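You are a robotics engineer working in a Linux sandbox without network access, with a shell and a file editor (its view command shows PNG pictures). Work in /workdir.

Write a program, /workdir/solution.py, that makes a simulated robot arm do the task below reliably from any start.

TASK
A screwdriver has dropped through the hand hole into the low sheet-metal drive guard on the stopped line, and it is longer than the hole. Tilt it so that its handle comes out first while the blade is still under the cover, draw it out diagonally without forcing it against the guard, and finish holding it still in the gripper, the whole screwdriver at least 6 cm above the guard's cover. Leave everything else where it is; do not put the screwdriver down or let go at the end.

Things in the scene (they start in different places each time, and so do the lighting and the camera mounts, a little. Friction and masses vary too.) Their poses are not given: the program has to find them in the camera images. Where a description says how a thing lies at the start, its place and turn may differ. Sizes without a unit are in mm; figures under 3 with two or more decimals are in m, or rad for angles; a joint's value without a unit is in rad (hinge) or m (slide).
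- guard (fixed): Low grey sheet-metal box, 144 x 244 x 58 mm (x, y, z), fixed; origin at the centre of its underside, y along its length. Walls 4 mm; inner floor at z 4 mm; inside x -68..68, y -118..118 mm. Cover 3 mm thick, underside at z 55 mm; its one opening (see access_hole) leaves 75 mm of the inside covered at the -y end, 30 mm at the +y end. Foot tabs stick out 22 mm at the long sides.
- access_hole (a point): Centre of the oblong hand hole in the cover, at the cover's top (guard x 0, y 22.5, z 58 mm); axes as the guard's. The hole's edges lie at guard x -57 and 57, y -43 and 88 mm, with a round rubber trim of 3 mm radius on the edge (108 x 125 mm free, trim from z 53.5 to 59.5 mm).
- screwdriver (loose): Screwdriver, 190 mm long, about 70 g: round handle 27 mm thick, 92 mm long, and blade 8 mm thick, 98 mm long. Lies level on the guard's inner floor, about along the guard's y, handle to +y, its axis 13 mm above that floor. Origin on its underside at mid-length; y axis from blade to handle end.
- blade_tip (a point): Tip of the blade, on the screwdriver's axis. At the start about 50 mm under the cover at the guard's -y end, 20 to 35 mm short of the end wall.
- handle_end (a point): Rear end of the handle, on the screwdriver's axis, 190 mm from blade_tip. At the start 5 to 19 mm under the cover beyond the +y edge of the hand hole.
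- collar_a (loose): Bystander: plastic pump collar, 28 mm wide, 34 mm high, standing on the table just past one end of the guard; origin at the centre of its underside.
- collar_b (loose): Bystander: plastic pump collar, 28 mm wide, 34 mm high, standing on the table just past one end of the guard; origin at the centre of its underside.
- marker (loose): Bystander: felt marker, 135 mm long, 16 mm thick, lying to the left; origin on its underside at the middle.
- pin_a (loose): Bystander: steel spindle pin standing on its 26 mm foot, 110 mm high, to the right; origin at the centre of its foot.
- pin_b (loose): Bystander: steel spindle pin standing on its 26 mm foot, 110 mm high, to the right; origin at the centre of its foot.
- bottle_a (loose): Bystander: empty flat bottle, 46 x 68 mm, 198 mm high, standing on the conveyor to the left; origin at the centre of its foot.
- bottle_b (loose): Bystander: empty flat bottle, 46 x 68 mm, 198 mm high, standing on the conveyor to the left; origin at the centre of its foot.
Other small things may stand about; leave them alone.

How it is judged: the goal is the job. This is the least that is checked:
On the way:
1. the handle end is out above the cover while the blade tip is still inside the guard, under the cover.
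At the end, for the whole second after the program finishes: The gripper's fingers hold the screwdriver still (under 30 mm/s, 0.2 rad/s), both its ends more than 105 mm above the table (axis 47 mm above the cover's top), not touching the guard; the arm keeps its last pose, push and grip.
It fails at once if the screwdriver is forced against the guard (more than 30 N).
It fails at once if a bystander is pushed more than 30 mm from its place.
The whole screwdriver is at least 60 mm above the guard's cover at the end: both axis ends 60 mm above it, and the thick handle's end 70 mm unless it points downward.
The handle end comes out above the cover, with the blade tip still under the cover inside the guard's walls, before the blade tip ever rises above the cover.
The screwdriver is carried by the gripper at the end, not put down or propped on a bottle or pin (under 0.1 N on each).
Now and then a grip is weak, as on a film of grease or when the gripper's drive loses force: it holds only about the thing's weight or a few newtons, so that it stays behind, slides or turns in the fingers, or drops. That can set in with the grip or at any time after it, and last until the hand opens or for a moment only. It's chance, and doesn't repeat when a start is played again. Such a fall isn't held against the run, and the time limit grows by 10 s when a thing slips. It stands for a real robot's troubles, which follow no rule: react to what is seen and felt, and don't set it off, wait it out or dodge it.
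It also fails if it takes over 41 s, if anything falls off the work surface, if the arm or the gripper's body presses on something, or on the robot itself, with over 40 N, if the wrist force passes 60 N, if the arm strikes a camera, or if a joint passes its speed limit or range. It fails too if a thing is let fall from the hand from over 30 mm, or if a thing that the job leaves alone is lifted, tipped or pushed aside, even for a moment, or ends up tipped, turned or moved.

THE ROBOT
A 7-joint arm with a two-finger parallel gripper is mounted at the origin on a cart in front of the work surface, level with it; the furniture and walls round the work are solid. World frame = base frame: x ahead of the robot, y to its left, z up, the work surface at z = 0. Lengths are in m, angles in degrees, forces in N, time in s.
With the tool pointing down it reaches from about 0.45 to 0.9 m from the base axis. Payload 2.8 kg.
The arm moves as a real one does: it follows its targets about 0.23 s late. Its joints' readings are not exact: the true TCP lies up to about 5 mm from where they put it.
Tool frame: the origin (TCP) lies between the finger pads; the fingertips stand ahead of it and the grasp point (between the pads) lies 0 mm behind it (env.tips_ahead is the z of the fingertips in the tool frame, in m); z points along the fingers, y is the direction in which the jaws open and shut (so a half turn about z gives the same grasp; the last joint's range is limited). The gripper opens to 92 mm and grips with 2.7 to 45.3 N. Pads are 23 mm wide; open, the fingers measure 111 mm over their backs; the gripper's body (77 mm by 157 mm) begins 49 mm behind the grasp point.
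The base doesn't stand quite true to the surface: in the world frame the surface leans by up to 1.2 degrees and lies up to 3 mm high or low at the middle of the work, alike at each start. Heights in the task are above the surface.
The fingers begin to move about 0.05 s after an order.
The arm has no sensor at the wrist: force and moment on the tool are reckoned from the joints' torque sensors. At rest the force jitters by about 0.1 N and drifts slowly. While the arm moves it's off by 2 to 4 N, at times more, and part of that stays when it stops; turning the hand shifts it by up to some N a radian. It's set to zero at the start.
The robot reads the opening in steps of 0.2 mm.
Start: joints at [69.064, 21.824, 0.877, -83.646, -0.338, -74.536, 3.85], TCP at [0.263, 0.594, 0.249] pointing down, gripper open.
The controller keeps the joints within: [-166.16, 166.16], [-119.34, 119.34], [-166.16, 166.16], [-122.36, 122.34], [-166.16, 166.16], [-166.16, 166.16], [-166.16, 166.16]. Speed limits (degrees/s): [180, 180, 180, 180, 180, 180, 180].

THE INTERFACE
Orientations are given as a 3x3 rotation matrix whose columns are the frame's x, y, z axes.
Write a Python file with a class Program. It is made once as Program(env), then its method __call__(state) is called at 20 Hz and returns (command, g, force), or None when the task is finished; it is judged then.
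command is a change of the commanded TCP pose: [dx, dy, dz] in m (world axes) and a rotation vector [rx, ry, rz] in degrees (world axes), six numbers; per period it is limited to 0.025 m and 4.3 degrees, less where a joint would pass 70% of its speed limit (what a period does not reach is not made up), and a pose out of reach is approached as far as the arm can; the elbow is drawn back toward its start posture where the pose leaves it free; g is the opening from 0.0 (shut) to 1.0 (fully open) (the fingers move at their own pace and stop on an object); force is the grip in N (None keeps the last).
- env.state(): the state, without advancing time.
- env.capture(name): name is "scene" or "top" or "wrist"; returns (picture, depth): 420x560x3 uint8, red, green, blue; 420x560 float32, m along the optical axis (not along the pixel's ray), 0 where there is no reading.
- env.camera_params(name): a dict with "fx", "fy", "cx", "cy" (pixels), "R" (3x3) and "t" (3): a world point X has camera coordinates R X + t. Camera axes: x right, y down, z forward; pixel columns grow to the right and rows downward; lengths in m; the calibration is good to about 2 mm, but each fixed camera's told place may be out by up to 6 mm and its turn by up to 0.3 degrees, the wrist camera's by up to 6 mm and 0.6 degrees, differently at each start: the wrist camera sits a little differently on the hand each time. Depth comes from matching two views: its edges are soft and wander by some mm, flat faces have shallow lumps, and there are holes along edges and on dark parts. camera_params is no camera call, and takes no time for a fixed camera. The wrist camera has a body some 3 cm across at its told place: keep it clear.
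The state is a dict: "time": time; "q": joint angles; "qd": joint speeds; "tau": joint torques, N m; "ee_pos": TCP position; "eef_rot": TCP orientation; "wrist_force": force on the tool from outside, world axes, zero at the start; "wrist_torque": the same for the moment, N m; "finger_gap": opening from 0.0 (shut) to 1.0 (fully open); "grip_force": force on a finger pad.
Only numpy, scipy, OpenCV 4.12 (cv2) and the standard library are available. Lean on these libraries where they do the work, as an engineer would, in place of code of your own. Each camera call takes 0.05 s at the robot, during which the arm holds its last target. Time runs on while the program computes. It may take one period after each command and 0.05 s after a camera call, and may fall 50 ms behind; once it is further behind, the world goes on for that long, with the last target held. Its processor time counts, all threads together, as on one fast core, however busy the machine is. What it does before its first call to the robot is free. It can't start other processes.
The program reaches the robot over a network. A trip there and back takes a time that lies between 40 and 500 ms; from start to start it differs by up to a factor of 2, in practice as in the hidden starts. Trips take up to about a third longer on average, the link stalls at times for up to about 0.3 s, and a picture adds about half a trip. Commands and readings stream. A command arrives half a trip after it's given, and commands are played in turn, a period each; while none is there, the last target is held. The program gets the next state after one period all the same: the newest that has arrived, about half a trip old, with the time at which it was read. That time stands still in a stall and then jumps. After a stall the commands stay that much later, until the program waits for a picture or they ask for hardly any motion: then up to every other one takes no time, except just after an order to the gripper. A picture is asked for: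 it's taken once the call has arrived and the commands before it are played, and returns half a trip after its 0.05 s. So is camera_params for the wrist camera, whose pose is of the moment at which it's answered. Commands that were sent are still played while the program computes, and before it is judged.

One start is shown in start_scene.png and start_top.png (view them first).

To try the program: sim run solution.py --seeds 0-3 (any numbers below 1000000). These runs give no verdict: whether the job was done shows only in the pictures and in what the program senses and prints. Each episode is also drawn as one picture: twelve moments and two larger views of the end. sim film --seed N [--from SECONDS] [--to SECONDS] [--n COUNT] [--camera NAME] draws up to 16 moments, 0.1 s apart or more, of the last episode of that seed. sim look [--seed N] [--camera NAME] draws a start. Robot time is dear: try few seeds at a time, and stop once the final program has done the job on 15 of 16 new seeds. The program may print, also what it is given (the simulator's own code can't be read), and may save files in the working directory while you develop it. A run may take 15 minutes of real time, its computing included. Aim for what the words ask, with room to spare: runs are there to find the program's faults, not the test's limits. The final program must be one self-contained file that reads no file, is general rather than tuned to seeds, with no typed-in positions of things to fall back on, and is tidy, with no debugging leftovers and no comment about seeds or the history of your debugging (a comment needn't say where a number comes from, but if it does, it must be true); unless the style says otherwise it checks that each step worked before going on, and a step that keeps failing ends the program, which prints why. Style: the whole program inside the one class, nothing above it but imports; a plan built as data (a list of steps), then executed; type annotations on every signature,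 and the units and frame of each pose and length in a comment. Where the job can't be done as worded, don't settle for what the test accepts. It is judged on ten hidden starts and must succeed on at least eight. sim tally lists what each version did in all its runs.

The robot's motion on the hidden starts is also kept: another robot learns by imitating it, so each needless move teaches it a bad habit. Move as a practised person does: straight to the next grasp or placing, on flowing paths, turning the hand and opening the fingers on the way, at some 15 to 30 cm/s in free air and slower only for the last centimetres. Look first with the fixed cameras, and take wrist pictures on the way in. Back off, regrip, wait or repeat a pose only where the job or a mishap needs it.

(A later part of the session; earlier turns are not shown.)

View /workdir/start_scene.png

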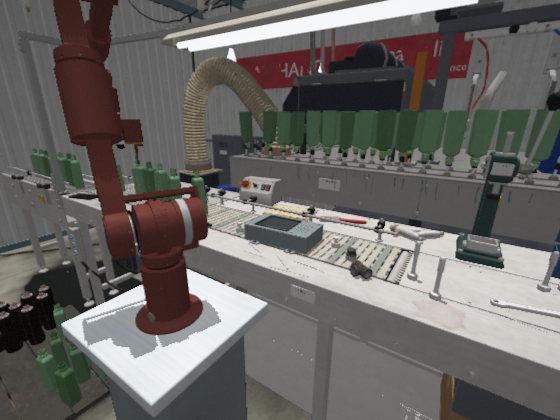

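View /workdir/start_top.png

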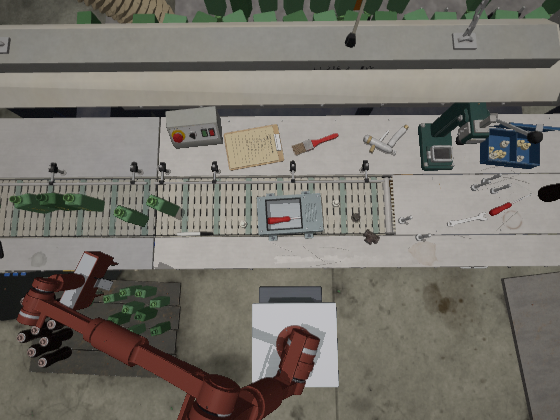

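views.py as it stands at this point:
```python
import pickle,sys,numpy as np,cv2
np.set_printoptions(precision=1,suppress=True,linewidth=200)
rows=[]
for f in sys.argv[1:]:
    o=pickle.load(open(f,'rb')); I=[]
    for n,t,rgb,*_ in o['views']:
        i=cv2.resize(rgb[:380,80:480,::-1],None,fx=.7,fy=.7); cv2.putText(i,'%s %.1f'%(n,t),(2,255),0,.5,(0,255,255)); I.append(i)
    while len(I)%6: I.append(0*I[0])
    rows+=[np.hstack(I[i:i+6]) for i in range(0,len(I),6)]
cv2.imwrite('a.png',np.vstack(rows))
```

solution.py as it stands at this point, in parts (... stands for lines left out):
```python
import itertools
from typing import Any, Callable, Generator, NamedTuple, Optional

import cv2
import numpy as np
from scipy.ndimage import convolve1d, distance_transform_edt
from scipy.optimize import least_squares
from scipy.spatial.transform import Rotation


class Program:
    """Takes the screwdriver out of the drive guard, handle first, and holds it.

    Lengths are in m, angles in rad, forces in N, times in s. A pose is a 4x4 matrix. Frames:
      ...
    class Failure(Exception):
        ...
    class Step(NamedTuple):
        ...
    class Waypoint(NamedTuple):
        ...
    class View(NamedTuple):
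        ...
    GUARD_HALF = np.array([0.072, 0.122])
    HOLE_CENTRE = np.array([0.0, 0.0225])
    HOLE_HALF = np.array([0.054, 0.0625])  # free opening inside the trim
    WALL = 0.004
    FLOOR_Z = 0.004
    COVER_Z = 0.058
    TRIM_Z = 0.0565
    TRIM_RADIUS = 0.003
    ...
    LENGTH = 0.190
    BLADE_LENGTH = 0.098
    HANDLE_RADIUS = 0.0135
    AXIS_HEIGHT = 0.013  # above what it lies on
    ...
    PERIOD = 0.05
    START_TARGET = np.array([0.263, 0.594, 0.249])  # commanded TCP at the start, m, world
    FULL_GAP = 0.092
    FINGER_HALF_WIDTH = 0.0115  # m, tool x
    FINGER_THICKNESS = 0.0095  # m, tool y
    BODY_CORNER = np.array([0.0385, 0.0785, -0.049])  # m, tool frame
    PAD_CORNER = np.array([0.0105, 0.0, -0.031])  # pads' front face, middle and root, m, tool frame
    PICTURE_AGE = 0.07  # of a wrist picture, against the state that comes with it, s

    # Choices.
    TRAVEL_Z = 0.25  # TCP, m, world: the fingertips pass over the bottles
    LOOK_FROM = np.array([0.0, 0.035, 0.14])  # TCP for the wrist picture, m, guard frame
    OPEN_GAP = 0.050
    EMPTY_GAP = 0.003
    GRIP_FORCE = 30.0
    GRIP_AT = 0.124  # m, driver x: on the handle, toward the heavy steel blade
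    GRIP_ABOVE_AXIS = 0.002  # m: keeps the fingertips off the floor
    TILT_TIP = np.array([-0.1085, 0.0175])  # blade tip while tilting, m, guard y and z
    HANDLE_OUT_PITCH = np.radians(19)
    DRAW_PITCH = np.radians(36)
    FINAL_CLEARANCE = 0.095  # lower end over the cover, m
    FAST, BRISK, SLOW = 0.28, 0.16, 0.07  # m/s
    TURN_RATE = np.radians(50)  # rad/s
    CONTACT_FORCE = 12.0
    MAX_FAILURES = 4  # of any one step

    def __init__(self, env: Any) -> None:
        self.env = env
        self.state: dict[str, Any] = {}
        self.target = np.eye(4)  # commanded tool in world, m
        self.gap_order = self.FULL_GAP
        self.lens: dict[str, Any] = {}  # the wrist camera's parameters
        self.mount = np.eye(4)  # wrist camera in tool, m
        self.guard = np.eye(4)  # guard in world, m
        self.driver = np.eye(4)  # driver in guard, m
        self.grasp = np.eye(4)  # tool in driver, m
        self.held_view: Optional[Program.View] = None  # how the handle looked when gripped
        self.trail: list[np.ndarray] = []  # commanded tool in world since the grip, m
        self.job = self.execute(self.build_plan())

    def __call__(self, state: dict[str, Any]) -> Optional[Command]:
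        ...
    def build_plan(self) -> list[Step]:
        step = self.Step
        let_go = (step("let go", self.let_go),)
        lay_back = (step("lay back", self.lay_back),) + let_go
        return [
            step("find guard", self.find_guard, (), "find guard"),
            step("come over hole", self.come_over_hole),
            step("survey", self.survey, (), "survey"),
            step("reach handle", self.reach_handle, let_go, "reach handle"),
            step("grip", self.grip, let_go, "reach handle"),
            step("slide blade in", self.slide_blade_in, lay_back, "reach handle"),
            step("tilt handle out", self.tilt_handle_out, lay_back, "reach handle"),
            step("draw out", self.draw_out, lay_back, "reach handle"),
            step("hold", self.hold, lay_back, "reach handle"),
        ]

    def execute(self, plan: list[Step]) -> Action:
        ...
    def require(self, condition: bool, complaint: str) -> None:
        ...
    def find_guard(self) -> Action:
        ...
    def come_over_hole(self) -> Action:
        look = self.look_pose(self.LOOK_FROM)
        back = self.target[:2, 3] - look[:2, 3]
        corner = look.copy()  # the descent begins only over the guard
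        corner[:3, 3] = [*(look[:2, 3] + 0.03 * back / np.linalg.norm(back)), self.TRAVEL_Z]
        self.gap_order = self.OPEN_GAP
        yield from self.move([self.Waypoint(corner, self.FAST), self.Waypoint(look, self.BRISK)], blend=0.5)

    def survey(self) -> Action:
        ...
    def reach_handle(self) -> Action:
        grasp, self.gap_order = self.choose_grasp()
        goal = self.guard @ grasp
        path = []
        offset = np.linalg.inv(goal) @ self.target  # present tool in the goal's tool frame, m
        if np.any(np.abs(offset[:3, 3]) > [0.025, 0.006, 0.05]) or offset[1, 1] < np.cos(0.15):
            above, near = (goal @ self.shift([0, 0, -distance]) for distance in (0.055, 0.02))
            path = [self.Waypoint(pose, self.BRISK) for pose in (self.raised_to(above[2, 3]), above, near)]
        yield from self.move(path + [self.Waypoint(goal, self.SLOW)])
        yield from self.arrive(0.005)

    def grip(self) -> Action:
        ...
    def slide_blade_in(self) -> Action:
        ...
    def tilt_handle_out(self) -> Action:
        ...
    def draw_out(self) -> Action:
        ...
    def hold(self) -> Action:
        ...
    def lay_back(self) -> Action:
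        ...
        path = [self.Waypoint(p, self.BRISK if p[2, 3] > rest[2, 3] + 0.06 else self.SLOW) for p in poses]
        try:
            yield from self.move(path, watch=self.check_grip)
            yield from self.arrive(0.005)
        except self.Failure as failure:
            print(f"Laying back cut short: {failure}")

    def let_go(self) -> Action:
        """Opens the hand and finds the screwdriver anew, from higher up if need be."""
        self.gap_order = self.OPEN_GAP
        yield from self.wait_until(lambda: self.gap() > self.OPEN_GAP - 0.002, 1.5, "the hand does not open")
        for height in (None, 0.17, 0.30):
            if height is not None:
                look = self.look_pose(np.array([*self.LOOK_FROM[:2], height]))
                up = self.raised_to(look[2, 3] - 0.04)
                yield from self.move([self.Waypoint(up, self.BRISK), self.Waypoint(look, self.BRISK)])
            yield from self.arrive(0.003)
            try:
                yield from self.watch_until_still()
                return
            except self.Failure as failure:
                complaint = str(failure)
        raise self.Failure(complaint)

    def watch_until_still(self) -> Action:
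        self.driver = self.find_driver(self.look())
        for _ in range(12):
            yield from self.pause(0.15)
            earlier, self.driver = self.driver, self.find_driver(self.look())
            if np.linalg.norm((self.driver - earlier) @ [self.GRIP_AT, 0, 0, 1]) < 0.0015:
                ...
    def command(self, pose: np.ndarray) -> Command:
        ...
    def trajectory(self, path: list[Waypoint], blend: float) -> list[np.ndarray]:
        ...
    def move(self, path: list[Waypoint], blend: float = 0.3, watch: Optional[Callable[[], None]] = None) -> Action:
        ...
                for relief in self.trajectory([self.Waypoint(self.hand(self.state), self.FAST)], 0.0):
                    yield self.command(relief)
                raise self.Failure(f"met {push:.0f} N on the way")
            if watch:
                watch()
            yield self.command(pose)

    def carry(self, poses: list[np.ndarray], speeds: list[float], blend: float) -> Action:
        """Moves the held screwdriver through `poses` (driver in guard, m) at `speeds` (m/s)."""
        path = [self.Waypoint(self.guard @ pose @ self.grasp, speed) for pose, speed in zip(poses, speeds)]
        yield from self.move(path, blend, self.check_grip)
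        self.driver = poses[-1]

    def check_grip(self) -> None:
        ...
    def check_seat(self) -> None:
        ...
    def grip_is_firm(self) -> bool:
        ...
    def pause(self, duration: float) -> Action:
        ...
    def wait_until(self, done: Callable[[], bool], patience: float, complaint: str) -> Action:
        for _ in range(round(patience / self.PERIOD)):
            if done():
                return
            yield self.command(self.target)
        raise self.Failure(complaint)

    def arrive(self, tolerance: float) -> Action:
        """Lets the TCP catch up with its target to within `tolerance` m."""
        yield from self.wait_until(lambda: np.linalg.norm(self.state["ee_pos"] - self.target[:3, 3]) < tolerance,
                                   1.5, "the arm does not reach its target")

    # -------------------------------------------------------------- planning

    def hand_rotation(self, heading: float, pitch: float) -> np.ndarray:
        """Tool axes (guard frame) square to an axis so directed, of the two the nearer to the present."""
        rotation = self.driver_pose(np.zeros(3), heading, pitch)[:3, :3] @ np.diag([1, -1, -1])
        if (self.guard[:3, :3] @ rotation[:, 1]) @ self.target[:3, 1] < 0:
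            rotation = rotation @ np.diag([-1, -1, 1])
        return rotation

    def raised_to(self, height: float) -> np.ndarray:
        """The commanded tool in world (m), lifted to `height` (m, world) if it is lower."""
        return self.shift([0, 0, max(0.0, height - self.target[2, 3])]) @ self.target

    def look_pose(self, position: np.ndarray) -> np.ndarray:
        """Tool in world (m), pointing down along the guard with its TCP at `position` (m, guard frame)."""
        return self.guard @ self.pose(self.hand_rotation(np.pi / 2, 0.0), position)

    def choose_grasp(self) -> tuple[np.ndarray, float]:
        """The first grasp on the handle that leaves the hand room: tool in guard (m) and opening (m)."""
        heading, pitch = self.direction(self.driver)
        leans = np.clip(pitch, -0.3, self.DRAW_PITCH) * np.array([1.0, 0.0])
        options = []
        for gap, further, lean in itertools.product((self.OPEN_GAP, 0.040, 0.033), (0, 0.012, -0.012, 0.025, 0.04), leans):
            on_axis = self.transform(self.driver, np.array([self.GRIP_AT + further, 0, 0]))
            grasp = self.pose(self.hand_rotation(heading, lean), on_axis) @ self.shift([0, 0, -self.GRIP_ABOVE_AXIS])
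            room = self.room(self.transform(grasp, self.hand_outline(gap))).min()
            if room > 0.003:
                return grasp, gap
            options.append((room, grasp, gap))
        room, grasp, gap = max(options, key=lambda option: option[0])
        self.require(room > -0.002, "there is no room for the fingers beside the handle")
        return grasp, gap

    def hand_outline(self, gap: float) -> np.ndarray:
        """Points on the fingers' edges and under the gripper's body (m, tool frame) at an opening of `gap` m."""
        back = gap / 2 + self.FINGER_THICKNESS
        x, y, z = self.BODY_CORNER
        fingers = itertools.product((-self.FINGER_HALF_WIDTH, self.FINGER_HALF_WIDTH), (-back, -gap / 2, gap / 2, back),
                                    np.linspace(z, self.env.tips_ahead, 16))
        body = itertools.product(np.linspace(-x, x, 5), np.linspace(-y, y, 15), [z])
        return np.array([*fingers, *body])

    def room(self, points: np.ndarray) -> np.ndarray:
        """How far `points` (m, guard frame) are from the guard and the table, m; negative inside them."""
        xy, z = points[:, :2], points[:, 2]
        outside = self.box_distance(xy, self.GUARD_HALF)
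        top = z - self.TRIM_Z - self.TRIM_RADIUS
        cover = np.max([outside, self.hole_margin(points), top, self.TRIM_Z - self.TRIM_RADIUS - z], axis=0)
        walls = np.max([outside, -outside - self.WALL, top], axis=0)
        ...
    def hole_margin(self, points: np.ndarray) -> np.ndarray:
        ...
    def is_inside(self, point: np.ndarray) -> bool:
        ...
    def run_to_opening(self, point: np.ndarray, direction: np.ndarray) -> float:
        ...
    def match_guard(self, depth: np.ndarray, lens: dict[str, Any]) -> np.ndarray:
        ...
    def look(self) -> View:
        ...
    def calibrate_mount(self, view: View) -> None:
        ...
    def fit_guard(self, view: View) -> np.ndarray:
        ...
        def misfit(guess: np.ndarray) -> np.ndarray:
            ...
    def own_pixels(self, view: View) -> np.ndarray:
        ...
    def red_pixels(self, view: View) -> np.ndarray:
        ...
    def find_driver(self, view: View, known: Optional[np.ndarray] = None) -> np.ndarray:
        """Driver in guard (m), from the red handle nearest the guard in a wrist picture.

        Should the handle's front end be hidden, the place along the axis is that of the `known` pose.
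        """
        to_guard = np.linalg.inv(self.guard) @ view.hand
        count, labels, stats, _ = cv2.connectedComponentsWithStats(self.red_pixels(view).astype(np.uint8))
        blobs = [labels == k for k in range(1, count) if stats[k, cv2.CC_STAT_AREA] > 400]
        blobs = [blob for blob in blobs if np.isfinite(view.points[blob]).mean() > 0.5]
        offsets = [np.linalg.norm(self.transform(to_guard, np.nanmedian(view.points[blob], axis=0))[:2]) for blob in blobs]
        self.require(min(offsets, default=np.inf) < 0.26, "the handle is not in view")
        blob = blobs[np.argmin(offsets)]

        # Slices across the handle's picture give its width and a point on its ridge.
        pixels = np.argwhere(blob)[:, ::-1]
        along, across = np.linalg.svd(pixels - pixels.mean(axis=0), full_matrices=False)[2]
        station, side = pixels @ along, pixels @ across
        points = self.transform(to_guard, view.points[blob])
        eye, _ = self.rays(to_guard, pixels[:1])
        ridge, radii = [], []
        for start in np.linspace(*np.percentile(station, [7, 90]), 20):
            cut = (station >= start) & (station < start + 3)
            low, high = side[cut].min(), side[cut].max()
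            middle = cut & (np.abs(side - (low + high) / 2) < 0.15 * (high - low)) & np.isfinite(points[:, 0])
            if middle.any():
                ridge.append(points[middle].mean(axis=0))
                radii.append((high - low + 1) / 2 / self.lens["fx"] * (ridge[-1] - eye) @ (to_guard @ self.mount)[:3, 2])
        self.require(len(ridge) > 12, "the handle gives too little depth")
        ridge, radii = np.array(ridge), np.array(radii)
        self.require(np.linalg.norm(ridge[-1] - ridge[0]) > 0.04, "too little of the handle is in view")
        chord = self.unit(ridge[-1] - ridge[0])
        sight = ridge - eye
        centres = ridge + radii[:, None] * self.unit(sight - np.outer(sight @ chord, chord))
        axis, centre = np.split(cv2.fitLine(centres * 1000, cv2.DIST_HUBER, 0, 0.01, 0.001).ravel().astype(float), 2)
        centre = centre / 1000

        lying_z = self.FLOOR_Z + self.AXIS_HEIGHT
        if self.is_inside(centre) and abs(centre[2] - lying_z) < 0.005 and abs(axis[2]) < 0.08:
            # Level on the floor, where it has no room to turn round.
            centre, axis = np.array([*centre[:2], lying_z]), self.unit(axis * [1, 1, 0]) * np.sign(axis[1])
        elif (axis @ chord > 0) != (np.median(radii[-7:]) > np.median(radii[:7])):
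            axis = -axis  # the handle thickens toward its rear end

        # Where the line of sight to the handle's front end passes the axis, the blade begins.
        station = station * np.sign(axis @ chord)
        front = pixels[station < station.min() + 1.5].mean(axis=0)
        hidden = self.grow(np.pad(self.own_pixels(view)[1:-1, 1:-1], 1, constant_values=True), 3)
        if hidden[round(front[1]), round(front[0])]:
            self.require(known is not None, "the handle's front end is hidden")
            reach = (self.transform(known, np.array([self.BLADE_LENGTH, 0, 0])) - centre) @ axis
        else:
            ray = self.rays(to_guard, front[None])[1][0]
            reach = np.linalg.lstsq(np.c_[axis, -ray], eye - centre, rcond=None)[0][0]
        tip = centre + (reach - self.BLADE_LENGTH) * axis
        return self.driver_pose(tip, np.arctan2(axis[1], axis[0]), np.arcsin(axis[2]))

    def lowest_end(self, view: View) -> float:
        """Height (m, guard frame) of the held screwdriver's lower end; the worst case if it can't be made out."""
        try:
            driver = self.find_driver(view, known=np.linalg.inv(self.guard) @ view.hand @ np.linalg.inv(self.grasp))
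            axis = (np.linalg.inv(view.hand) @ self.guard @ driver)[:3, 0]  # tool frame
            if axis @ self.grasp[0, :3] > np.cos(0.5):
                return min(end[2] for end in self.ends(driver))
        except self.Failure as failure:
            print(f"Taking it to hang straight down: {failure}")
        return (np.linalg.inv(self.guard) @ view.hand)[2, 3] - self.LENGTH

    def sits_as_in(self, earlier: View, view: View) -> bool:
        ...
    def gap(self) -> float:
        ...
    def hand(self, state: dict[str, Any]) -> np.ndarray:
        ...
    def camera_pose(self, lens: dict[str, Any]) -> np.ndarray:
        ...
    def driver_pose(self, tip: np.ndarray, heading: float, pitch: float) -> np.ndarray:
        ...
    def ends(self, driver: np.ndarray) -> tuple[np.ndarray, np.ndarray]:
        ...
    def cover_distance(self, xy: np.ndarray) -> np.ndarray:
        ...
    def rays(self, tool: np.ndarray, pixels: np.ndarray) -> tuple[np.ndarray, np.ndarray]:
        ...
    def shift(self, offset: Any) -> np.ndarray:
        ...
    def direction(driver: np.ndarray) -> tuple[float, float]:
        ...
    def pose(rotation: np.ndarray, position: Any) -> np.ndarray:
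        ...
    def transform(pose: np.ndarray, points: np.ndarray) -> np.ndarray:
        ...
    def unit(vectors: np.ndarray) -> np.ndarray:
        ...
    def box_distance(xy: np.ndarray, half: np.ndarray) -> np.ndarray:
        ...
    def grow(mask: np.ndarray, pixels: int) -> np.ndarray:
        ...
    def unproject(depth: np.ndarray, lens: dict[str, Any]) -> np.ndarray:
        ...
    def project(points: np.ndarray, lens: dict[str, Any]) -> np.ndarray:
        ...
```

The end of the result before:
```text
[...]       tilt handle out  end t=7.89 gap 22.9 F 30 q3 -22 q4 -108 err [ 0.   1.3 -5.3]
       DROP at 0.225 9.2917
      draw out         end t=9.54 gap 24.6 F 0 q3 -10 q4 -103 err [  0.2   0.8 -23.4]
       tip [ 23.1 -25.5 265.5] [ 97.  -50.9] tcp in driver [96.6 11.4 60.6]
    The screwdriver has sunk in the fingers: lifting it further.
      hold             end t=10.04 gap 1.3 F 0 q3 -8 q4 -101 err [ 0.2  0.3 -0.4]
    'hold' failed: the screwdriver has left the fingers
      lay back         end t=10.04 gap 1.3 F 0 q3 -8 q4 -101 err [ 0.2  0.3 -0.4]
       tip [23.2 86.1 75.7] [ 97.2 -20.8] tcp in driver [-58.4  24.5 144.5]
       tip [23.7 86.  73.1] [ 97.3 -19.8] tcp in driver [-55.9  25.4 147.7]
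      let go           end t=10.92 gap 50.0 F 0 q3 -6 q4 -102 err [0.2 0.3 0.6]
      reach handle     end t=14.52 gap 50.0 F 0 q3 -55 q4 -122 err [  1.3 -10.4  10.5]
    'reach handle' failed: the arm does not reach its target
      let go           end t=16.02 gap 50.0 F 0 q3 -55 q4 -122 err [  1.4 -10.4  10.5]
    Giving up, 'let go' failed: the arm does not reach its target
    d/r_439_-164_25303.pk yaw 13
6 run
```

```bash
cd /workdir; python3 views.py d/r_468* d/r_439* d/r_434*; ls pics | tail -7
```

View /workdir/a.png

```text
look_3.png
look_4.png
look_5.png
look_6.png
look_7.png
look_8.png
look_9.png
```

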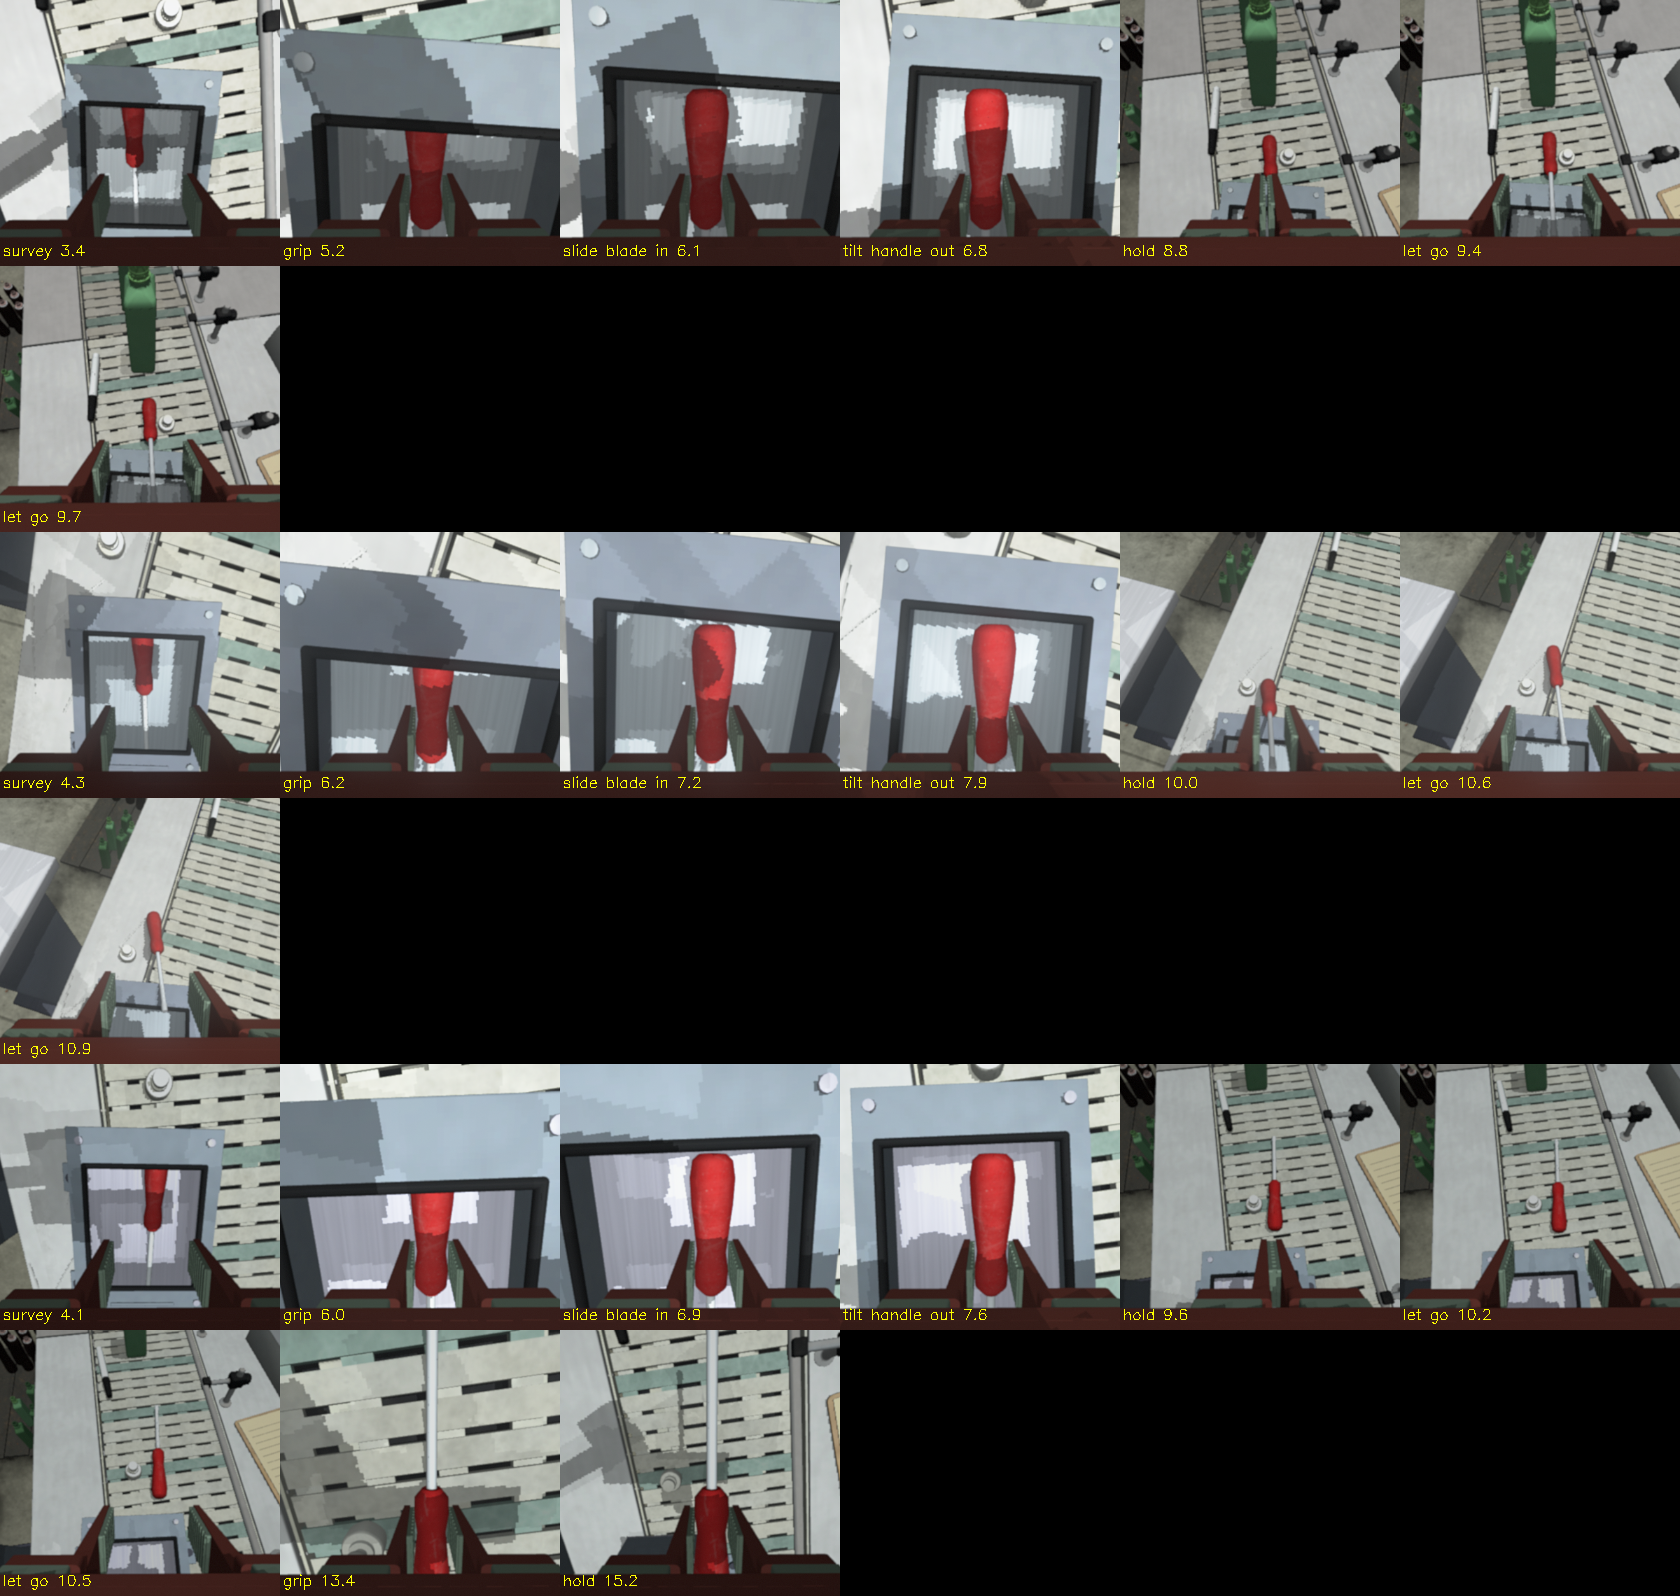

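```bash
cd /workdir; cat > e3.py <<'E'
exec(open('ed.py').read())
rp("FINAL_CLEARANCE = 0.095","FINAL_CLEARANCE = 0.09")
rp("from scipy.spatial.transform","from scipy.spatial.distance import cdist\nfrom scipy.spatial.transform")
rp("        self.grasp = np.eye(4)","        self.clutter = np.empty((0, 3))  # points on other things near a fallen screwdriver, m, guard frame\n        self.grasp = np.eye(4)")
rp('''let_go = (step("let go", self.let_go),)
        lay_back = (step("lay back", self.lay_back),) + let_go''','''look_again = (step("let go", self.let_go), step("search", self.search), step("study", self.study))
        lay_back = (step("lay back", self.lay_back), *look_again)''')
s=s.replace(", let_go, ",", look_again, ")
fn('let_go','''
    def let_go(self) -> Action:
        self.gap_order = self.OPEN_GAP
        yield from self.wait_until(lambda: self.gap() > self.OPEN_GAP - 0.002, 1.5, "the hand does not open")

    def search(self) -> Action:
        """Looks for the screwdriver from where the hand is, then from higher up over the guard."""
        for height in (None, self.SEARCH_Z, 2 * self.SEARCH_Z):
            try:
                if height is not None:
                    yield from self.go_over(np.array([*self.LOOK_FROM[:2], height]), np.pi / 2)
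                self.driver = self.find_driver(self.look())
                return
            except self.Failure as failure:
                complaint = str(failure)
        raise self.Failure(complaint)
''')
fn('watch_until_still','''
    def study(self) -> Action:
        """Sees from close by that the screwdriver has come to rest, and what stands round it."""
        handle = np.array([self.GRIP_AT, 0, 0, 1])  # m, driver frame
        offset = (self.guard @ self.driver @ handle)[:3] - self.target[:3, 3]  # m, world
        if np.linalg.norm(offset[:2]) > 0.05 or offset[2] < -0.18:
            over = np.array([*(self.driver @ handle)[:2], self.SEARCH_Z])
            yield from self.go_over(over, self.direction(self.driver)[0])
        for _ in range(12):
            view = self.look()
            earlier, self.driver = self.driver, self.find_driver(view, known=self.driver)
            if np.linalg.norm((self.driver - earlier) @ handle) < 0.002:
                self.clutter = self.find_clutter(view)
                return
            yield from self.pause(0.1)
        raise self.Failure("the screwdriver does not come to rest")
''')
rp("    OPEN_GAP = 0.050\n","    SEARCH_Z = 0.165  # TCP, m, guard frame: the gripper's body is above the bottles\n    OPEN_GAP = 0.050\n")
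fn('arrive','''
    def arrive(self, tolerance: float) -> Action:
        """Lets the TCP catch up with its target to within `tolerance` m."""
        try:
            yield from self.wait_until(lambda: np.linalg.norm(self.state["ee_pos"] - self.target[:3, 3]) < tolerance,
                                       1.0, "the arm does not reach its target")
        except self.Failure:
            self.target = self.hand(self.state)  # travel that the arm could not do is not made up
            raise
''')
rp("    def carry(",'''    def go_over(self, position: np.ndarray, heading: float) -> Action:
        """Rises, then brings the hand to the look pose at `position` (m, guard frame)."""
        look = self.look_pose(position, heading)
        poses = (self.raised_to(look[2, 3] - 0.05), look)
        yield from self.move([self.Waypoint(pose, self.BRISK) for pose in poses])
        yield from self.arrive(0.008)

    def carry(''')
fn('look_pose','''
    def look_pose(self, position: np.ndarray, heading: float) -> np.ndarray:
        """Tool in world (m): pointing down, turned to `heading`, its TCP at `position` (m, guard frame)."""
        return self.guard @ self.pose(self.hand_rotation(heading, 0.0), position)
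''')
rp("self.look_pose(self.LOOK_FROM)","self.look_pose(self.LOOK_FROM, np.pi / 2)")
fn('choose_grasp','''
    def choose_grasp(self) -> tuple[np.ndarray, float]:
        """The first grasp on the handle that leaves the hand room: tool in guard (m) and opening (m)."""
        heading, pitch = self.direction(self.driver)
        leans = (min(pitch, self.DRAW_PITCH), 0.0) if pitch > 0.1 else (0.0,)
        stations = self.GRIP_AT + np.array([0, 0.012, -0.01, 0.024, 0.036, 0.048])  # m, driver x
        options = []
        for gap, station, lean in itertools.product((self.OPEN_GAP, 0.040, 0.033), stations, leans):
            on_axis = self.transform(self.driver, np.array([station, 0, 0]))
            grasp = self.pose(self.hand_rotation(heading, lean), on_axis) @ self.shift([0, 0, -self.GRIP_ABOVE_AXIS])
            room = self.room(self.transform(grasp, self.hand_outline(gap)))
            if room > 0.003:
                return grasp, gap
            options.append((room, grasp, gap))
        room, grasp, gap = max(options, key=lambda option: option[0])
        self.require(room > -0.001, "there is no room for the fingers beside the handle")
        return grasp, gap
''')
fn('hand_outline','''
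    def hand_outline(self, gap: float) -> np.ndarray:
        """Points on the fingers, the body's underside and the camera (m, tool frame) at an opening of `gap` m."""
        back = gap / 2 + self.FINGER_THICKNESS
        x, y, z = self.BODY_CORNER
        fingers = itertools.product(self.FINGER_HALF_WIDTH * np.array([-1, 0, 1]), (-back, -gap / 2, gap / 2, back),
                                    np.linspace(z, self.env.tips_ahead, 12))
        body = itertools.product(np.linspace(-x, x, 5), np.linspace(-y, y, 15), [z])
        camera = self.mount[:3, 3] + list(itertools.product((-0.015, 0.015), repeat=3))
        return np.array([*fingers, *body, *camera])
''')
fn('room','''
    def room(self, points: np.ndarray) -> float:
        """How far `points` (m, guard frame) keep from guard, table and clutter, m; negative if they don't."""
        xy, z = points[:, :2], points[:, 2]
        outside = self.box_distance(xy, self.GUARD_HALF)
        top = z - self.TRIM_Z - self.TRIM_RADIUS
        cover = np.max([outside, self.hole_margin(points), top, self.TRIM_Z - self.TRIM_RADIUS - z], axis=0)
        walls = np.max([outside, -outside - self.WALL, top], axis=0)
        floor = np.maximum(outside, z - self.FLOOR_Z)
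        clutter = np.maximum(cdist(xy, self.clutter[:, :2]), z[:, None] - self.clutter[:, 2]) - 0.004
        return min(np.min([cover, walls, floor, z]), clutter.min(initial=np.inf))
''')
rp("    def lowest_end(",'''    def find_clutter(self, view: View) -> np.ndarray:
        """Points (m, guard frame) on whatever else stands within the hand's reach of the screwdriver."""
        points = self.transform(np.linalg.inv(self.guard) @ view.hand, view.points)
        height = np.nan_to_num(points[..., 2], nan=-1.0).astype(np.float32)
        smooth = cv2.morphologyEx(height, cv2.MORPH_GRADIENT, np.ones((3, 3), np.uint8)) < 0.006
        points = points[smooth & (height > 0.01) & ~self.grow(self.own_pixels(view), 6)]
        local = self.transform(np.linalg.inv(self.driver), points)
        local[:, 0] -= np.clip(local[:, 0], 0, self.LENGTH)
        near = (np.linalg.norm(local, axis=1) > self.HANDLE_RADIUS + 0.004) & (np.linalg.norm(local[:, :2], axis=1) < 0.14)
        points = points[near & (self.box_distance(points, self.GUARD_HALF) > 0.008)]
        return np.unique((points / 0.004).round(), axis=0) * 0.004

    def lowest_end(''')
rp("self.require(min(offsets, default=np.inf) < 0.26,","self.require(min(offsets, default=np.inf) < 0.35,")
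rp("stats[k, cv2.CC_STAT_AREA] > 400]","stats[k, cv2.CC_STAT_AREA] > 300]")
open('solution.py','w').write(s)
E
python3 e3.py
cat > drop.py <<'E'
    def hook(s,r):
        if r is None or s.cur not in('draw out','hold','tilt handle out'): return r
        T={-78:.085,22:.11,-35:.15,161:.2,251:.05,-166:.22,-97:9,35:9,136:.175,205:.13}
        z=T[min(T,key=lambda k:abs(k-s.guard[1,3]*1e3))]
        if s.t==0 and s.target[2,3]>z: s.t=1; print('   DROP at',z,s.state['time'])
        if 0<s.t<9:
            s.t+=1
            if s.t>3: return r[0],.032/.092,r[2]
        return r
    def sits_as_in(s,a,b):
        y=s.guard[1,3]*1e3
        if abs(y+97)<6 and s.cur=='tilt handle out' and s.t==0: s.t=99; return False
        if abs(y-35)<6 and s.cur=='hold' and s.t<106: s.t=max(s.t,100)+1; return False
        return super().sits_as_in(a,b)
E
rm d/r_*; cat solution.py tail.py drop.py > dev.py; (sim run dev.py --seeds 7;sim run dev.py --seeds 9-13) | tee o.txt | grep -v -E "find guard|come over|survey|mount"
```

```text
seed 7: ran (16.1 s, 0.13 s of it while the program computed)
  peaks (forces smoothed over 0.04 s; joint_speed as a share of its limit): {'wrist_N': 2.46, 'joint_speed': 0.34}
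  printed:
       tip [  1.9 -86.3  17. ] [94.  0.] tcp in driver [124.3  -8.6 123.8]
      reach handle     end t=4.77 gap 50.0 F 0 q3 -8 q4 -113 err [0.6 0.5 4.7]
       tip [  2.  -88.2  17. ] [93.9  0. ] tcp in driver [126.4  -0.1   3.2]
      grip             end t=5.25 gap 22.6 F 30 q3 -8 q4 -113 err [ 0.4  0.5 -0.5]
      slide blade in   end t=6.13 gap 22.6 F 30 q3 -8 q4 -116 err [-0.5  1.8 -3.3]
      tilt handle out  end t=6.82 gap 22.6 F 30 q3 -4 q4 -118 err [-0.2  0.5 -5.6]
       DROP at 0.2 8.0667
      draw out         end t=8.42 gap 31.4 F 0 q3 1 q4 -113 err [  0.6   1.1 -23.3]
      hold             end t=8.84 gap 0.4 F 0 q3 0 q4 -112 err [-0.6  0.4 -0.7]
    'hold' failed: the screwdriver has left the fingers
      lay back         end t=8.84 gap 0.4 F 0 q3 0 q4 -112 err [-0.6  0.4 -0.7]
      let go           end t=9.24 gap 48.8 F 0 q3 -0 q4 -112 err [-0.1  0.4  0.4]
       tip [ 6.2 53.4 93.2] [ 95.2 -26.1] tcp in driver [-33.   14.3 130.9]
      search           end t=9.38 gap 50.0 F 0 q3 -0 q4 -111 err [-0.   0.3  0.5]
       tip [ 4.8 54.3 97.6] [ 95.3 -27.9] tcp in driver [ 62.9  -0.4 113.6]
      study            end t=10.72 gap 50.0 F 0 q3 4 q4 -97 err [-0.4  0.7  2.4]
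      reach handle     end t=12.32 gap 32.9 F 0 q3 2 q4 -103 err [0.2 0.3 4. ]
       tip [ 3.  54.2 97.9] [ 94.4 -27.6] tcp in driver [113.1  -0.1   1.5]
      grip             end t=13.18 gap 21.5 F 30 q3 1 q4 -103 err [-0.2  0.2 -0.6]
      slide blade in   end t=13.18 gap 21.5 F 30 q3 1 q4 -103 err [-0.2  0.2 -0.6]
      tilt handle out  end t=13.18 gap 21.5 F 30 q3 1 q4 -103 err [-0.2  0.2 -0.6]
      draw out         end t=14.28 gap 21.5 F 30 q3 0 q4 -97 err [  0.4   0.8 -21.4]
      hold             end t=14.72 gap 21.5 F 30 q3 -0 q4 -95 err [ 0.1  0.2 -0.7]
    Holding the screwdriver above the guard.
    d/r_468_163_25473.pk yaw -13
seed 7 drawn, picture: /workdir/pics/film_30_7.png
1 run
seed 9: stopped at 28.82 s: the program stopped with an error, or used up its computing time (28.82 s, 0.07 s of it while the program computed)
  peaks (forces smoothed over 0.04 s; joint_speed as a share of its limit): {'wrist_N': 3.01, 'joint_speed': 0.45}
  printed:
    Traceback (most recent call last):
      File "/workdir/dev.py", line 755, in __call__
    OSError: [Errno 27] File too large
       tip [ 13.2 -85.4  17. ] [94.9  0. ] tcp in driver [124.9  -2.4 131.8]
      reach handle     end t=5.70 gap 50.0 F 0 q3 -28 q4 -118 err [0.3 0.3 4.1]
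       tip [ 12.8 -88.7  17. ] [94.5  0. ] tcp in driver [127.4  -0.1   2.9]
      grip             end t=6.21 gap 23.1 F 12 q3 -28 q4 -118 err [ 0.4  0.2 -0.6]
      slide blade in   end t=7.12 gap 22.6 F 30 q3 -26 q4 -115 err [-0.1  1.9 -2.6]
      tilt handle out  end t=7.83 gap 22.6 F 30 q3 -22 q4 -108 err [-0.1  1.1 -5.7]
       DROP at 0.22 9.2167
      draw out         end t=9.43 gap 22.6 F 30 q3 -11 q4 -103 err [  0.1   0.9 -27.5]
       tip [ 21.9 -22.5  82.7] [97.9 -4. ] tcp in driver [ 95.3   8.9 148.1]
    The screwdriver has sunk in the fingers: lifting it further.
      hold             end t=9.93 gap 2.9 F 0 q3 -8 q4 -102 err [ 0.1  0.3 -0.5]
    'hold' failed: the screwdriver has left the fingers
      lay back         end t=9.93 gap 2.9 F 0 q3 -8 q4 -102 err [ 0.1  0.3 -0.5]
      let go           end t=10.33 gap 48.4 F 0 q3 -7 q4 -102 err [0.8 0.  1.1]
       tip [ 21.3 -22.   70.2] [99.4 -0.5] tcp in driver [103.2   5.3 157.3]
      search           end t=10.49 gap 50.0 F 0 q3 -7 q4 -102 err [0.8 0.1 1.2]
       tip [ 22.8 -21.9  71.6] [100.   -0.9] tcp in driver [102.5   5.9 156.5]
      study            end t=10.65 gap 50.0 F 0 q3 -6 q4 -102 err [0.4 0.2 0.8]
      reach handle     end t=12.45 gap 50.0 F 0 q3 -31 q4 -122 err [0.1 1.  4.4]
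      grip             end t=12.96 gap 26.0 F 30 q3 -32 q4 -122 err [-0.   0.4 -0.6]
    'grip' failed: too little of the handle is in view
      let go           end t=13.26 gap 48.6 F 0 q3 -32 q4 -122 err [-0.6 -0.1 -0.1]
       tip [ 20.2 -23.2  69.7] [98.6 -0. ] tcp in driver [62.8 11.4 94.6]
      search           end t=15.06 gap 50.0 F 0 q3 -37 q4 -110 err [-0.6  0.2  0.3]
       tip [ 19.2 -25.3  72.1] [98.5 -0.8] tcp in driver [120.1  -0.4  96.2]
       tip [ 20.3 -24.7  71.5] [99.  -0.6] tcp in driver [123.9  -0.9  96.2]
      study            end t=16.31 gap 50.0 F 0 q3 -32 q4 -114 err [ 0.1 -0.3  1.3]
      reach handle     end t=17.71 gap 50.0 F 0 q3 -34 q4 -122 err [0.3 0.2 4.5]
      grip             end t=18.25 gap 26.0 F 30 q3 -34 q4 -122 err [ 0.3  0.1 -0.6]
    'grip' failed: too little of the handle is in view
      let go           end t=18.55 gap 48.6 F 0 q3 -34 q4 -122 err [-0.3 -0.1  0. ]
       tip [ 20.2 -22.6  71.3] [98.3 -0.6] tcp in driver [62.5 11.4 93.1]
      search           end t=20.32 gap 50.0 F 0 q3 -39 q4 -110 err [-0.7  0.5  0.1]
       tip [ 19.3 -25.2  72.2] [98.4 -0.9] tcp in driver [121.7  -1.   96.1]
       tip [ 19.  -24.8  72.9] [98.3 -1.2] tcp in driver [123.6  -1.4  96. ]
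      study            end t=21.67 gap 50.0 F 0 q3 -34 q4 -114 err [ 0.2 -0.3  1.3]
      reach handle     end t=23.07 gap 50.0 F 0 q3 -34 q4 -122 err [0.3 0.2 3.9]
      grip             end t=23.57 gap 26.2 F 14 q3 -35 q4 -122 err [ 0.3  0.  -0.6]
    'grip' failed: too little of the handle is in view
      let go           end t=23.87 gap 48.6 F 0 q3 -35 q4 -122 err [-0.3 -0.1  0. ]
       tip [ 20.  -22.6  70.7] [98.  -0.4] tcp in driver [63.  11.5 93.4]
      search           end t=25.63 gap 50.0 F 0 q3 -39 q4 -110 err [-0.8  0.7  0. ]
       tip [ 18.6 -25.5  72.1] [97.9 -0.9] tcp in driver [120.8  -0.6  96.2]
       tip [ 18.6 -25.1  71.6] [97.9 -0.7] tcp in driver [124.6  -1.4  96.2]
      study            end t=26.89 gap 50.0 F 0 q3 -35 q4 -114 err [ 0.1 -0.3  1.3]
      reach handle     end t=28.29 gap 50.0 F 0 q3 -34 q4 -121 err [0.3 0.2 3.9]
      grip             end t=28.79 gap 26.0 F 30 q3 -35 q4 -121 err [ 0.4  0.1 -0.5]
    'grip' failed: too little of the handle is in view
    Giving up at 'grip'.
    d/r_439_-164_25523.pk yaw 13
seed 10: ran (15.0 s, 0.14 s of it while the program computed)
  peaks (forces smoothed over 0.04 s; joint_speed as a share of its limit): {'wrist_N': 1.89, 'joint_speed': 0.23}
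  printed:
       tip [  7.2 -93.8  17. ] [94.1  0. ] tcp in driver [135.9   1.5 130.4]
      reach handle     end t=5.70 gap 50.0 F 0 q3 -20 q4 -116 err [0.3 0.3 3.9]
       tip [  6.8 -95.2  17. ] [93.8  0. ] tcp in driver [125.8  -0.2   2.9]
      grip             end t=6.21 gap 22.6 F 30 q3 -20 q4 -116 err [ 0.5  0.3 -0.5]
      slide blade in   end t=6.94 gap 22.6 F 30 q3 -19 q4 -116 err [-1.   1.7 -4.3]
      tilt handle out  end t=7.66 gap 22.6 F 30 q3 -15 q4 -115 err [-1.1  1.  -6.2]
    'tilt handle out' failed: the screwdriver has slipped in the fingers
      lay back         end t=8.86 gap 22.6 F 30 q3 -20 q4 -116 err [1.9 2.6 2.8]
      let go           end t=9.16 gap 48.4 F 0 q3 -20 q4 -116 err [0.5 0.5 0.9]
       tip [   7.4 -106.9   17. ] [93.6  0. ] tcp in driver [124.5   0.3   4.3]
      search           end t=9.29 gap 50.0 F 0 q3 -20 q4 -116 err [0.3 0.3 0.7]
       tip [   7.6 -106.9   17. ] [93.7  0. ] tcp in driver [124.4   0.5   4.2]
      study            end t=9.41 gap 50.0 F 0 q3 -20 q4 -116 err [0.2 0.3 0.6]
      reach handle     end t=9.76 gap 50.0 F 0 q3 -20 q4 -116 err [-0.5  0.3  1.6]
       tip [   6.8 -107.1   17. ] [93.6  0. ] tcp in driver [124.3  -0.2   2.4]
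      grip             end t=10.24 gap 22.6 F 30 q3 -20 q4 -116 err [-0.4  0.3 -0.5]
      slide blade in   end t=10.78 gap 22.6 F 30 q3 -19 q4 -116 err [-1.4  0.3 -5.1]
      tilt handle out  end t=11.45 gap 22.6 F 30 q3 -15 q4 -115 err [-0.9  0.4 -6. ]
      draw out         end t=12.96 gap 22.6 F 30 q3 -10 q4 -110 err [  0.1  -0.2 -39. ]
      hold             end t=13.61 gap 22.6 F 30 q3 -9 q4 -108 err [ 0.1  0.7 -0.1]
    Holding the screwdriver above the guard.
    d/r_460_-95_25495.pk yaw -16
seed 11: ran (20.44 s, 0.17 s of it while the program computed)
  peaks (forces smoothed over 0.04 s; joint_speed as a share of its limit): {'wrist_N': 4.63, 'joint_speed': 0.26}
  printed:
       tip [ 11.9 -88.4  17. ] [95.1  0. ] tcp in driver [123.8  10.1 128. ]
      reach handle     end t=5.12 gap 50.0 F 0 q3 -18 q4 -118 err [0.2 0.3 4.4]
       tip [ 12.1 -90.1  17. ] [94.9  0. ] tcp in driver [126.1   0.1   2.9]
      grip             end t=5.65 gap 22.6 F 30 q3 -18 q4 -118 err [ 0.3  0.4 -0.5]
      slide blade in   end t=6.55 gap 22.6 F 30 q3 -18 q4 -119 err [ 0.3 -0.2 -2. ]
      tilt handle out  end t=7.24 gap 22.6 F 30 q3 -15 q4 -121 err [-0.2 -0.5 -5.4]
      draw out         end t=8.84 gap 22.6 F 30 q3 -11 q4 -116 err [  0.5   1.4 -25. ]
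       tip [  3.9 -18.1 139.6] [94.6 38.2] tcp in driver [128.6   0.2   5. ]
       tip [  4.  -18.5 142.4] [94.7 37.8] tcp in driver [128.2   0.2   4.7]
       tip [  4.1 -18.5 142.4] [94.7 37.9] tcp in driver [128.3   0.2   4.8]
       tip [  4.1 -18.5 142.4] [94.7 37.9] tcp in driver [128.3   0.2   4.8]
       tip [  4.1 -18.3 142.1] [94.7 38. ] tcp in driver [128.4   0.2   4.8]
      hold             end t=11.46 gap 22.6 F 30 q3 -12 q4 -114 err [0.1 0.4 0.5]
    'hold' failed: the screwdriver keeps creeping in the fingers
      lay back         end t=14.22 gap 22.6 F 30 q3 -21 q4 -119 err [-4.2  1.   1.4]
      let go           end t=14.57 gap 49.1 F 0 q3 -21 q4 -118 err [-0.4  0.3  0.6]
       tip [   9.7 -108.2   17. ] [94.7  0. ] tcp in driver [125.8  -1.6   4.1]
      search           end t=14.73 gap 50.0 F 0 q3 -21 q4 -118 err [-0.1  0.3  0.6]
       tip [  10.  -108.6   17. ] [94.8  0. ] tcp in driver [126.3  -1.7   4.1]
      study            end t=14.87 gap 50.0 F 0 q3 -21 q4 -118 err [0.  0.3 0.5]
      reach handle     end t=15.21 gap 50.0 F 0 q3 -22 q4 -118 err [2.8 1.5 2. ]
       tip [  12.  -108.5   17. ] [95.1  0. ] tcp in driver [125.1   0.2   3.1]
      grip             end t=15.70 gap 22.6 F 30 q3 -22 q4 -118 err [ 1.6  0.6 -0.5]
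      slide blade in   end t=16.24 gap 22.6 F 30 q3 -21 q4 -119 err [-1.9 -0.3 -4.5]
      tilt handle out  end t=16.93 gap 22.6 F 30 q3 -18 q4 -120 err [-0.7 -0.7 -5.5]
      draw out         end t=18.52 gap 22.6 F 30 q3 -14 q4 -115 err [  0.4   1.4 -24.9]
      hold             end t=19.01 gap 22.6 F 30 q3 -14 q4 -114 err [ 0.   0.4 -0.4]
    Holding the screwdriver above the guard.
    d/r_449_37_25508.pk yaw -22
seed 12: ran (17.32 s, 0.13 s of it while the program computed)
  peaks (forces smoothed over 0.04 s; joint_speed as a share of its limit): {'wrist_N': 3.37, 'joint_speed': 0.27}
  printed:
       tip [-12.4 -92.2  17. ] [85.1  0. ] tcp in driver [132.2  -2.3 122.4]
      reach handle     end t=4.95 gap 50.0 F 0 q3 -12 q4 -116 err [0.5 0.4 3.6]
       tip [-12.8 -93.7  17. ] [85.  0.] tcp in driver [126.   -0.1   2.9]
      grip             end t=5.47 gap 22.6 F 30 q3 -12 q4 -116 err [ 0.3  0.4 -0.6]
      slide blade in   end t=6.27 gap 22.6 F 30 q3 -12 q4 -118 err [-0.5  0.1 -2.6]
      tilt handle out  end t=6.97 gap 22.6 F 30 q3 -11 q4 -121 err [-0.8  2.  -5.2]
       DROP at 0.175 8.125
      draw out         end t=8.57 gap 31.8 F 0 q3 -8 q4 -116 err [ -0.9   1.4 -26.1]
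      hold             end t=9.03 gap 0.4 F 0 q3 -8 q4 -115 err [-0.1  0.4 -0.6]
    'hold' failed: the screwdriver has left the fingers
      lay back         end t=9.03 gap 0.4 F 0 q3 -8 q4 -115 err [-0.1  0.4 -0.6]
      let go           end t=9.43 gap 48.2 F 0 q3 -8 q4 -115 err [0.  0.4 0.4]
       tip [ 42.5 127.1   8.6] [125.3   1.7] tcp in driver [ -9.8  59.4 216.7]
      search           end t=9.59 gap 50.0 F 0 q3 -8 q4 -115 err [0.1 0.4 0.4]
       tip [ 42.6 121.9   7.7] [124.   2.] tcp in driver [131.3   0.9 155.6]
       tip [ 43.8 123.7   8.5] [124.6   1.7] tcp in driver [132.7   0.5 153.6]
      study            end t=11.54 gap 50.0 F 0 q3 3 q4 -95 err [-0.2  1.1  0.8]
      reach handle     end t=13.20 gap 32.9 F 0 q3 1 q4 -102 err [0.3 0.4 4.6]
       tip [ 45.5 121.3   7.8] [124.5   2. ] tcp in driver [117.5  -0.2   3. ]
      grip             end t=13.78 gap 21.7 F 30 q3 1 q4 -102 err [ 0.3  0.5 -0.5]
      slide blade in   end t=13.78 gap 21.7 F 30 q3 1 q4 -102 err [ 0.3  0.5 -0.5]
      tilt handle out  end t=13.78 gap 21.7 F 30 q3 1 q4 -102 err [ 0.3  0.5 -0.5]
      draw out         end t=15.47 gap 21.7 F 30 q3 11 q4 -99 err [ -1.1  -1.6 -28. ]
      hold             end t=15.98 gap 21.7 F 30 q3 11 q4 -98 err [ 0.2 -0.5 -0.7]
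    Holding the screwdriver above the guard.
    d/r_450_138_25497.pk yaw -15
seed 13: ran (19.27 s, 0.07 s of it while the program computed)
  peaks (forces smoothed over 0.04 s; joint_speed as a share of its limit): {'wrist_N': 2.74, 'joint_speed': 0.31}
  printed:
       tip [-19.8 -85.   17. ] [84.3  0. ] tcp in driver [126.9  -8.4 126.7]
      reach handle     end t=4.34 gap 50.0 F 0 q3 -9 q4 -115 err [0.2 0.3 4.5]
       tip [-19.1 -87.2  17. ] [84.5  0. ] tcp in driver [126.6   0.1   3.1]
      grip             end t=4.83 gap 22.6 F 30 q3 -9 q4 -115 err [ 0.4  0.4 -0.5]
      slide blade in   end t=5.77 gap 22.6 F 30 q3 -10 q4 -118 err [ 0.8  0.5 -2.5]
      tilt handle out  end t=6.47 gap 22.6 F 30 q3 -11 q4 -121 err [-0.8  2.  -4.9]
       DROP at 0.13 7.3667
      draw out         end t=8.07 gap 24.9 F 0 q3 -9 q4 -118 err [ -0.5   1.5 -47.2]
      hold             end t=8.75 gap 0.4 F 0 q3 -9 q4 -115 err [ 0.   0.4 -0.2]
    'hold' failed: the screwdriver has left the fingers
      lay back         end t=8.75 gap 0.4 F 0 q3 -9 q4 -115 err [ 0.   0.4 -0.2]
      let go           end t=9.15 gap 48.6 F 0 q3 -9 q4 -115 err [0.1 0.4 0.4]
       tip [ -8.3 -34.   68.3] [84.9  0.8] tcp in driver [116.1   3.3 155.4]
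      search           end t=9.29 gap 50.0 F 0 q3 -9 q4 -115 err [0.1 0.4 0.5]
       tip [ -7.9 -34.   69.8] [85.   0.3] tcp in driver [114.5   3.4 155.1]
      study            end t=9.43 gap 50.0 F 0 q3 -9 q4 -115 err [0.1 0.4 0.5]
      reach handle     end t=11.12 gap 50.0 F 0 q3 -4 q4 -103 err [-0.2  1.1  4.6]
      grip             end t=11.73 gap 25.3 F 30 q3 -3 q4 -103 err [ 0.2  0.6 -0.7]
    'grip' failed: too little of the handle is in view
      let go           end t=12.03 gap 48.6 F 0 q3 -3 q4 -103 err [ 0.2  0.  -1. ]
       tip [ -7.3 -35.5  69.1] [84.9  0.6] tcp in driver [73.  -0.9 95.1]
      search           end t=13.99 gap 50.0 F 0 q3 -6 q4 -109 err [0.1 0.6 0.2]
       tip [ -7.6 -36.8  70.8] [85.  -0.1] tcp in driver [120.8  -1.   94.9]
      study            end t=14.93 gap 50.0 F 0 q3 -4 q4 -104 err [-0.1 -2.1  0.5]
      reach handle     end t=16.13 gap 50.0 F 0 q3 -4 q4 -110 err [0.2 0.  4.7]
       tip [ -8.9 -38.9  68.9] [84.5  0.7] tcp in driver [116.7  -0.3   3.3]
      grip             end t=16.62 gap 21.5 F 30 q3 -4 q4 -110 err [ 0.2  0.3 -0.6]
      slide blade in   end t=16.62 gap 21.5 F 30 q3 -4 q4 -110 err [ 0.2  0.3 -0.6]
      tilt handle out  end t=16.62 gap 21.5 F 30 q3 -4 q4 -110 err [ 0.2  0.3 -0.6]
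      draw out         end t=17.38 gap 21.5 F 30 q3 -4 q4 -107 err [ -0.7   0.8 -27.7]
      hold             end t=17.95 gap 21.5 F 30 q3 -4 q4 -105 err [-0.1  0.2 -0.2]
    Holding the screwdriver above the guard.
    d/r_433_207_25519.pk yaw -11
seed 9 drawn, picture: /workdir/pics/film_35_9.png
seed 10 drawn, picture: /workdir/pics/film_35_10.png
seed 11 drawn, picture: /workdir/pics/film_35_11.png
seed 12 drawn, picture: /workdir/pics/film_35_12.png
seed 13 drawn, picture: /workdir/pics/film_35_13.png
5 run
```

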